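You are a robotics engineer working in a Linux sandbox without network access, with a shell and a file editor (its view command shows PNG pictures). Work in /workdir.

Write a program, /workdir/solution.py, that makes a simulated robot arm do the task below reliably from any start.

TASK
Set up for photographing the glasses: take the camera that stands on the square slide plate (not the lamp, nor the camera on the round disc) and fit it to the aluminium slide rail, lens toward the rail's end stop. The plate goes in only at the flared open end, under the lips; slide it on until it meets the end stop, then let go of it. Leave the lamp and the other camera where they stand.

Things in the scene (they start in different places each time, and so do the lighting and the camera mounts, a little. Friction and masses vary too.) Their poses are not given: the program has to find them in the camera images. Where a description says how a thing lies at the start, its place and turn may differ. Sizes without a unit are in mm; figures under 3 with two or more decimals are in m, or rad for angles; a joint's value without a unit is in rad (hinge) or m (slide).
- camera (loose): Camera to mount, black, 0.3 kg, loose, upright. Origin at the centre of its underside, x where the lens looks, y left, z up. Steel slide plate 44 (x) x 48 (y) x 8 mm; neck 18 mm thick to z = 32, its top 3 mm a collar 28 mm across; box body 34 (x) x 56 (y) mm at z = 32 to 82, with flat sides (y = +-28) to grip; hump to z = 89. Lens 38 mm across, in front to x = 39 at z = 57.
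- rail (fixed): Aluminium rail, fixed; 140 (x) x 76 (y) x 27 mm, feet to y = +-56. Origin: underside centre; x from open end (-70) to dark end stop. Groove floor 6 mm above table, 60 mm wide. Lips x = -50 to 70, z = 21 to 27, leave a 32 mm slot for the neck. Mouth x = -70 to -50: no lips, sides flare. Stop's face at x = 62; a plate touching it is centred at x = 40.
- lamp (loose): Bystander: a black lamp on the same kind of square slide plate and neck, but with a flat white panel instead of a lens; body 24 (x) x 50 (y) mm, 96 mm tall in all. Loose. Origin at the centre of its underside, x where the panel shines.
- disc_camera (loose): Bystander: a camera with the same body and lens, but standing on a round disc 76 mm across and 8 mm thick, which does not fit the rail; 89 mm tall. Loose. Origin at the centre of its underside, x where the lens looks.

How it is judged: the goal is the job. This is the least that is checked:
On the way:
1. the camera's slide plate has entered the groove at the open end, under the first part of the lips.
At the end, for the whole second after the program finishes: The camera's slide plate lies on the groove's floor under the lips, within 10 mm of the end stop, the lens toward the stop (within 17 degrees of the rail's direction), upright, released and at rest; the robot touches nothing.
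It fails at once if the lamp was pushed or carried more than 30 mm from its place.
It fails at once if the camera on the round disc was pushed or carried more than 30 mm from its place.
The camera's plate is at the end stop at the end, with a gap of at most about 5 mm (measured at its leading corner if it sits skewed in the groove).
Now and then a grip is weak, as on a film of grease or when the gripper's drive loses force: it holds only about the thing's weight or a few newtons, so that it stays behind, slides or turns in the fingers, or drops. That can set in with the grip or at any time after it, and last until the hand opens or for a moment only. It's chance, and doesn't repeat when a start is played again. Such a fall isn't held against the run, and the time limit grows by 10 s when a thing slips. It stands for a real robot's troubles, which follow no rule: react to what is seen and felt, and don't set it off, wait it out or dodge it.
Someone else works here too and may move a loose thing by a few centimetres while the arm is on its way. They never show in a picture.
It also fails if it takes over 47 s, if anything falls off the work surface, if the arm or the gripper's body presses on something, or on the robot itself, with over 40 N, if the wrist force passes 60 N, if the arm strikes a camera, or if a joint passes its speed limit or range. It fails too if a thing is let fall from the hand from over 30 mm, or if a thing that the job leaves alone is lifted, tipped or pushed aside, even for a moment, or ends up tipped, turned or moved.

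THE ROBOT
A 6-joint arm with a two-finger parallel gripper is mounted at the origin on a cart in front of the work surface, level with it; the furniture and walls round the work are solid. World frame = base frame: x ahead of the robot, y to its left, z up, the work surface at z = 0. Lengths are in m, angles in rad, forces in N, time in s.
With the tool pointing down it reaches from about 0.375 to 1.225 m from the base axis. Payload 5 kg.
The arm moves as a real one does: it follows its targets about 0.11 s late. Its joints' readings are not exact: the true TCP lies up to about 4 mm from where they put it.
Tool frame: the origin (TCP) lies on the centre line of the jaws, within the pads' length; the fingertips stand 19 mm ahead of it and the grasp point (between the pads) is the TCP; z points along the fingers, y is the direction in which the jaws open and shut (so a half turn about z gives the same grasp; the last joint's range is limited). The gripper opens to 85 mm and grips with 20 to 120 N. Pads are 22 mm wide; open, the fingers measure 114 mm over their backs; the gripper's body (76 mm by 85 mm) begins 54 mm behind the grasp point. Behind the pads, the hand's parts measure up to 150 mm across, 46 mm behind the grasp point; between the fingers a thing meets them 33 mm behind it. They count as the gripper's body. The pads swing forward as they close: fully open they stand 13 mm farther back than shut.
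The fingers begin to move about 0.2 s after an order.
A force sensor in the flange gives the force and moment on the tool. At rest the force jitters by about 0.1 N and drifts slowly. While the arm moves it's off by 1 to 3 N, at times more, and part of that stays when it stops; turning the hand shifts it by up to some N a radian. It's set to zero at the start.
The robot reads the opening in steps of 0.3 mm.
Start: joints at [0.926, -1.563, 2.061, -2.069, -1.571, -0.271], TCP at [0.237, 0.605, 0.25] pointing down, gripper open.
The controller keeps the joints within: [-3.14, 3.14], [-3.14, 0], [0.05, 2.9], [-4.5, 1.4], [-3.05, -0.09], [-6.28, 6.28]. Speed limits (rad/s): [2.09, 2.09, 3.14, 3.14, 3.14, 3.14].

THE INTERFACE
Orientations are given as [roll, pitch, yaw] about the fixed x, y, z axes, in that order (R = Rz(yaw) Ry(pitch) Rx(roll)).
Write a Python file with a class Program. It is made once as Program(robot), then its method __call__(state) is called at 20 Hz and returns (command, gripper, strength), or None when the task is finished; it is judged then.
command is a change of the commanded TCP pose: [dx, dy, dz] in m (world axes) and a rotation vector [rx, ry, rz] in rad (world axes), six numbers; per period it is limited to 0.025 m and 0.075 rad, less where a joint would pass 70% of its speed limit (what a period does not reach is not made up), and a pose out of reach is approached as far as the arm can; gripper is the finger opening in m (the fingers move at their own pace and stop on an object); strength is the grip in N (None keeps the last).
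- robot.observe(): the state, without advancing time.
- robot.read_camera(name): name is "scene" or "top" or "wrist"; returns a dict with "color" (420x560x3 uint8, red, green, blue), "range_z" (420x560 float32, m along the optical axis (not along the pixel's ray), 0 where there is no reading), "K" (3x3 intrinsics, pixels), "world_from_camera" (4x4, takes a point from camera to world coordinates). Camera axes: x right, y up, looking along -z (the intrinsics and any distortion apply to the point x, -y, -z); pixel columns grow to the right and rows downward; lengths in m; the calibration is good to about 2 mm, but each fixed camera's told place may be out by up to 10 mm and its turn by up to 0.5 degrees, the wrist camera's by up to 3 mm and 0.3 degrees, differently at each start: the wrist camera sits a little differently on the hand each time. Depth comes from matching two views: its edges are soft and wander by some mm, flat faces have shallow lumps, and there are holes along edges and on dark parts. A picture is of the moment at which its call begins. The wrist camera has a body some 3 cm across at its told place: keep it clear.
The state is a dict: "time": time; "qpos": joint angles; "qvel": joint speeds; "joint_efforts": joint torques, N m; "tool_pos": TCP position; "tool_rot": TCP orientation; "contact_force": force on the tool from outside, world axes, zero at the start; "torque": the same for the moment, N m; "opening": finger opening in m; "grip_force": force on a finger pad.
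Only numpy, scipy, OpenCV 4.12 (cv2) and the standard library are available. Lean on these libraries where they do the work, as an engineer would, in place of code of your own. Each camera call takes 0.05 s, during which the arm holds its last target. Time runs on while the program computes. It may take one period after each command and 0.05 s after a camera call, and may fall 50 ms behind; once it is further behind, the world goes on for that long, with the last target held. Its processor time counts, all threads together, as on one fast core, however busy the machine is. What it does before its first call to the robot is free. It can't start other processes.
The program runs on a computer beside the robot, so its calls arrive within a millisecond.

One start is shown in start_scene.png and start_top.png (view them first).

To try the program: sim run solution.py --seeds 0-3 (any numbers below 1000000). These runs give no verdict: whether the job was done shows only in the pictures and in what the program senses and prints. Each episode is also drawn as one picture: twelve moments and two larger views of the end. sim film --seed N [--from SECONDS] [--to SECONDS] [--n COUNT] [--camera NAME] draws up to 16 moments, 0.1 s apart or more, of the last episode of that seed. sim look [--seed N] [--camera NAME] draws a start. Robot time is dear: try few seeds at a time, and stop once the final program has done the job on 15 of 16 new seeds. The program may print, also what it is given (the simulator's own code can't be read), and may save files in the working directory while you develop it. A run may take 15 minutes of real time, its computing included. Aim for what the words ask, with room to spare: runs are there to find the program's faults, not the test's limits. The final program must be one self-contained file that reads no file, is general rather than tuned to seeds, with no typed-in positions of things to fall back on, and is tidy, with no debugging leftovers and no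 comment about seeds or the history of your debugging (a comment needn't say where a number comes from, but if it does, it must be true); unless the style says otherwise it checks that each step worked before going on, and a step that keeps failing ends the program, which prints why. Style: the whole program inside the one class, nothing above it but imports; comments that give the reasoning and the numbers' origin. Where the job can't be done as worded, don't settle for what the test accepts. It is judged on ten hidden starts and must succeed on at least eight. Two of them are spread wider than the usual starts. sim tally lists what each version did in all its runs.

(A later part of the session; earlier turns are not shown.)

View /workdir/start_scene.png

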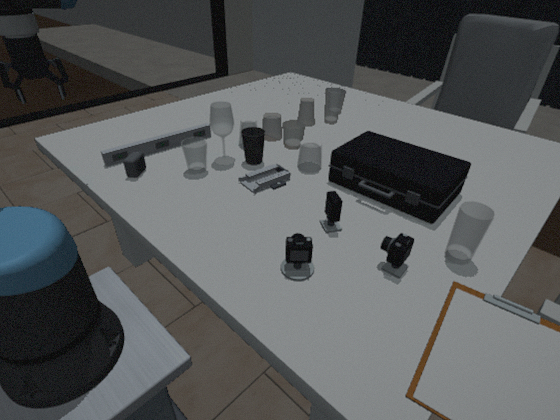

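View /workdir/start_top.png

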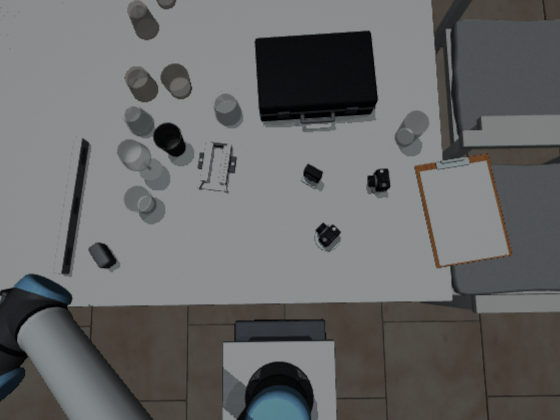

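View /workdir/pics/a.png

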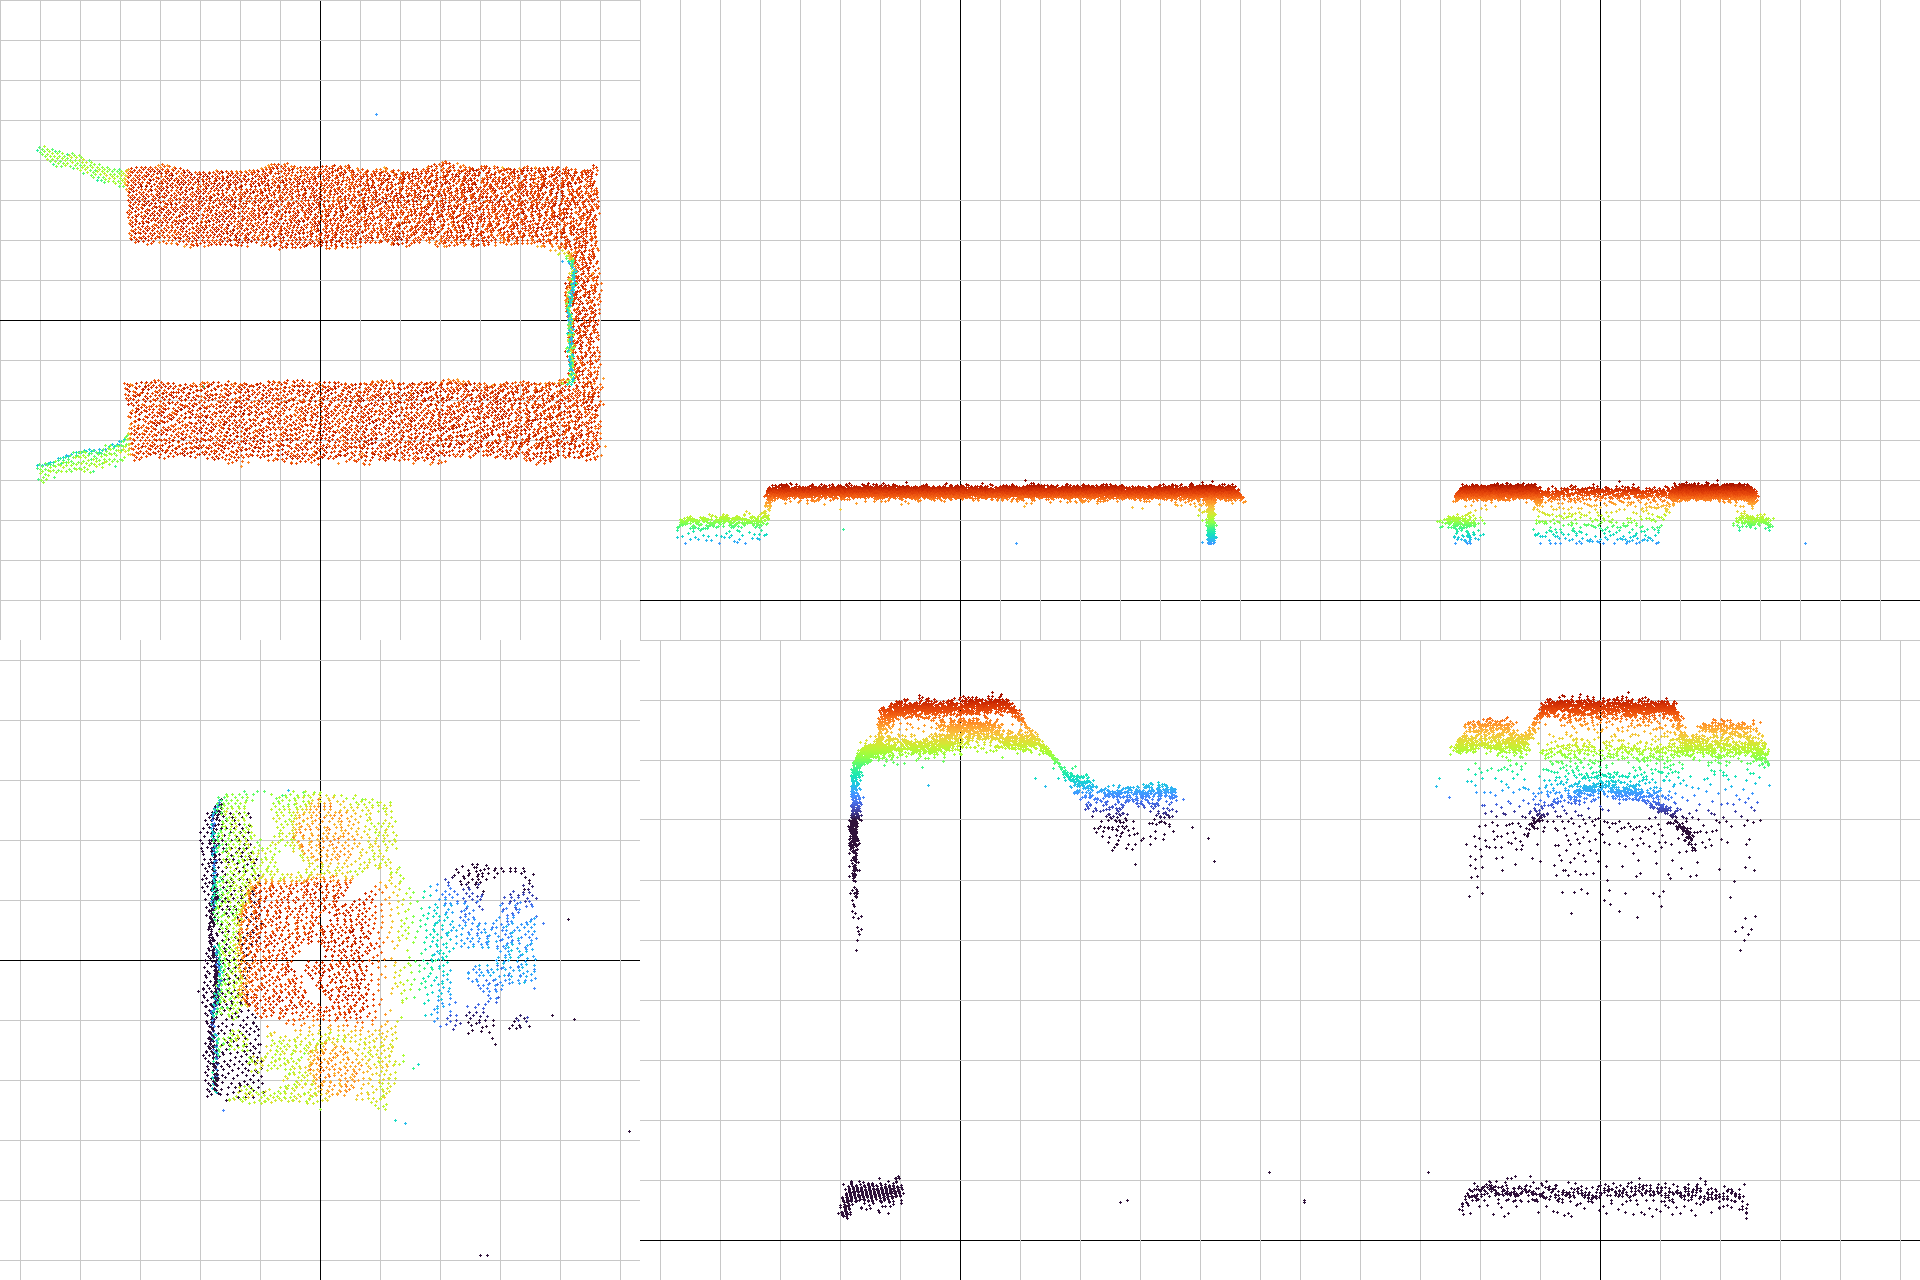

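```bash
cd /workdir; cat >> off.py <<'E'
ims=[]
for i in (7,9):
    r.d=o[i];v=p.look('wrist');P=p.loose_points(v,cam[:2],.06);s=cam.copy();s[2:5]=0
    q,sh=p.fit(p.camera_distance,P,[s],[0,1,5]);print(q,sh)
    P=v['points'][v['valid']];P=P[(np.linalg.norm(P[:,:2]-q[:2],axis=1)<.05)]
    ims.append(plot(p.to_local(q,P),zr=(.07,.092)))
cv2.imwrite('pics/a.png',np.vstack(ims))
E
OMP_NUM_THREADS=1 python3 off.py | tail -2
```

View /workdir/pics/a.png

```text
[ 0.4912 -0.1491  0.      0.      0.     -2.4626] 0.8608
[ 0.4905 -0.1487  0.      0.      0.     -2.3905] 0.9082426127527217
```

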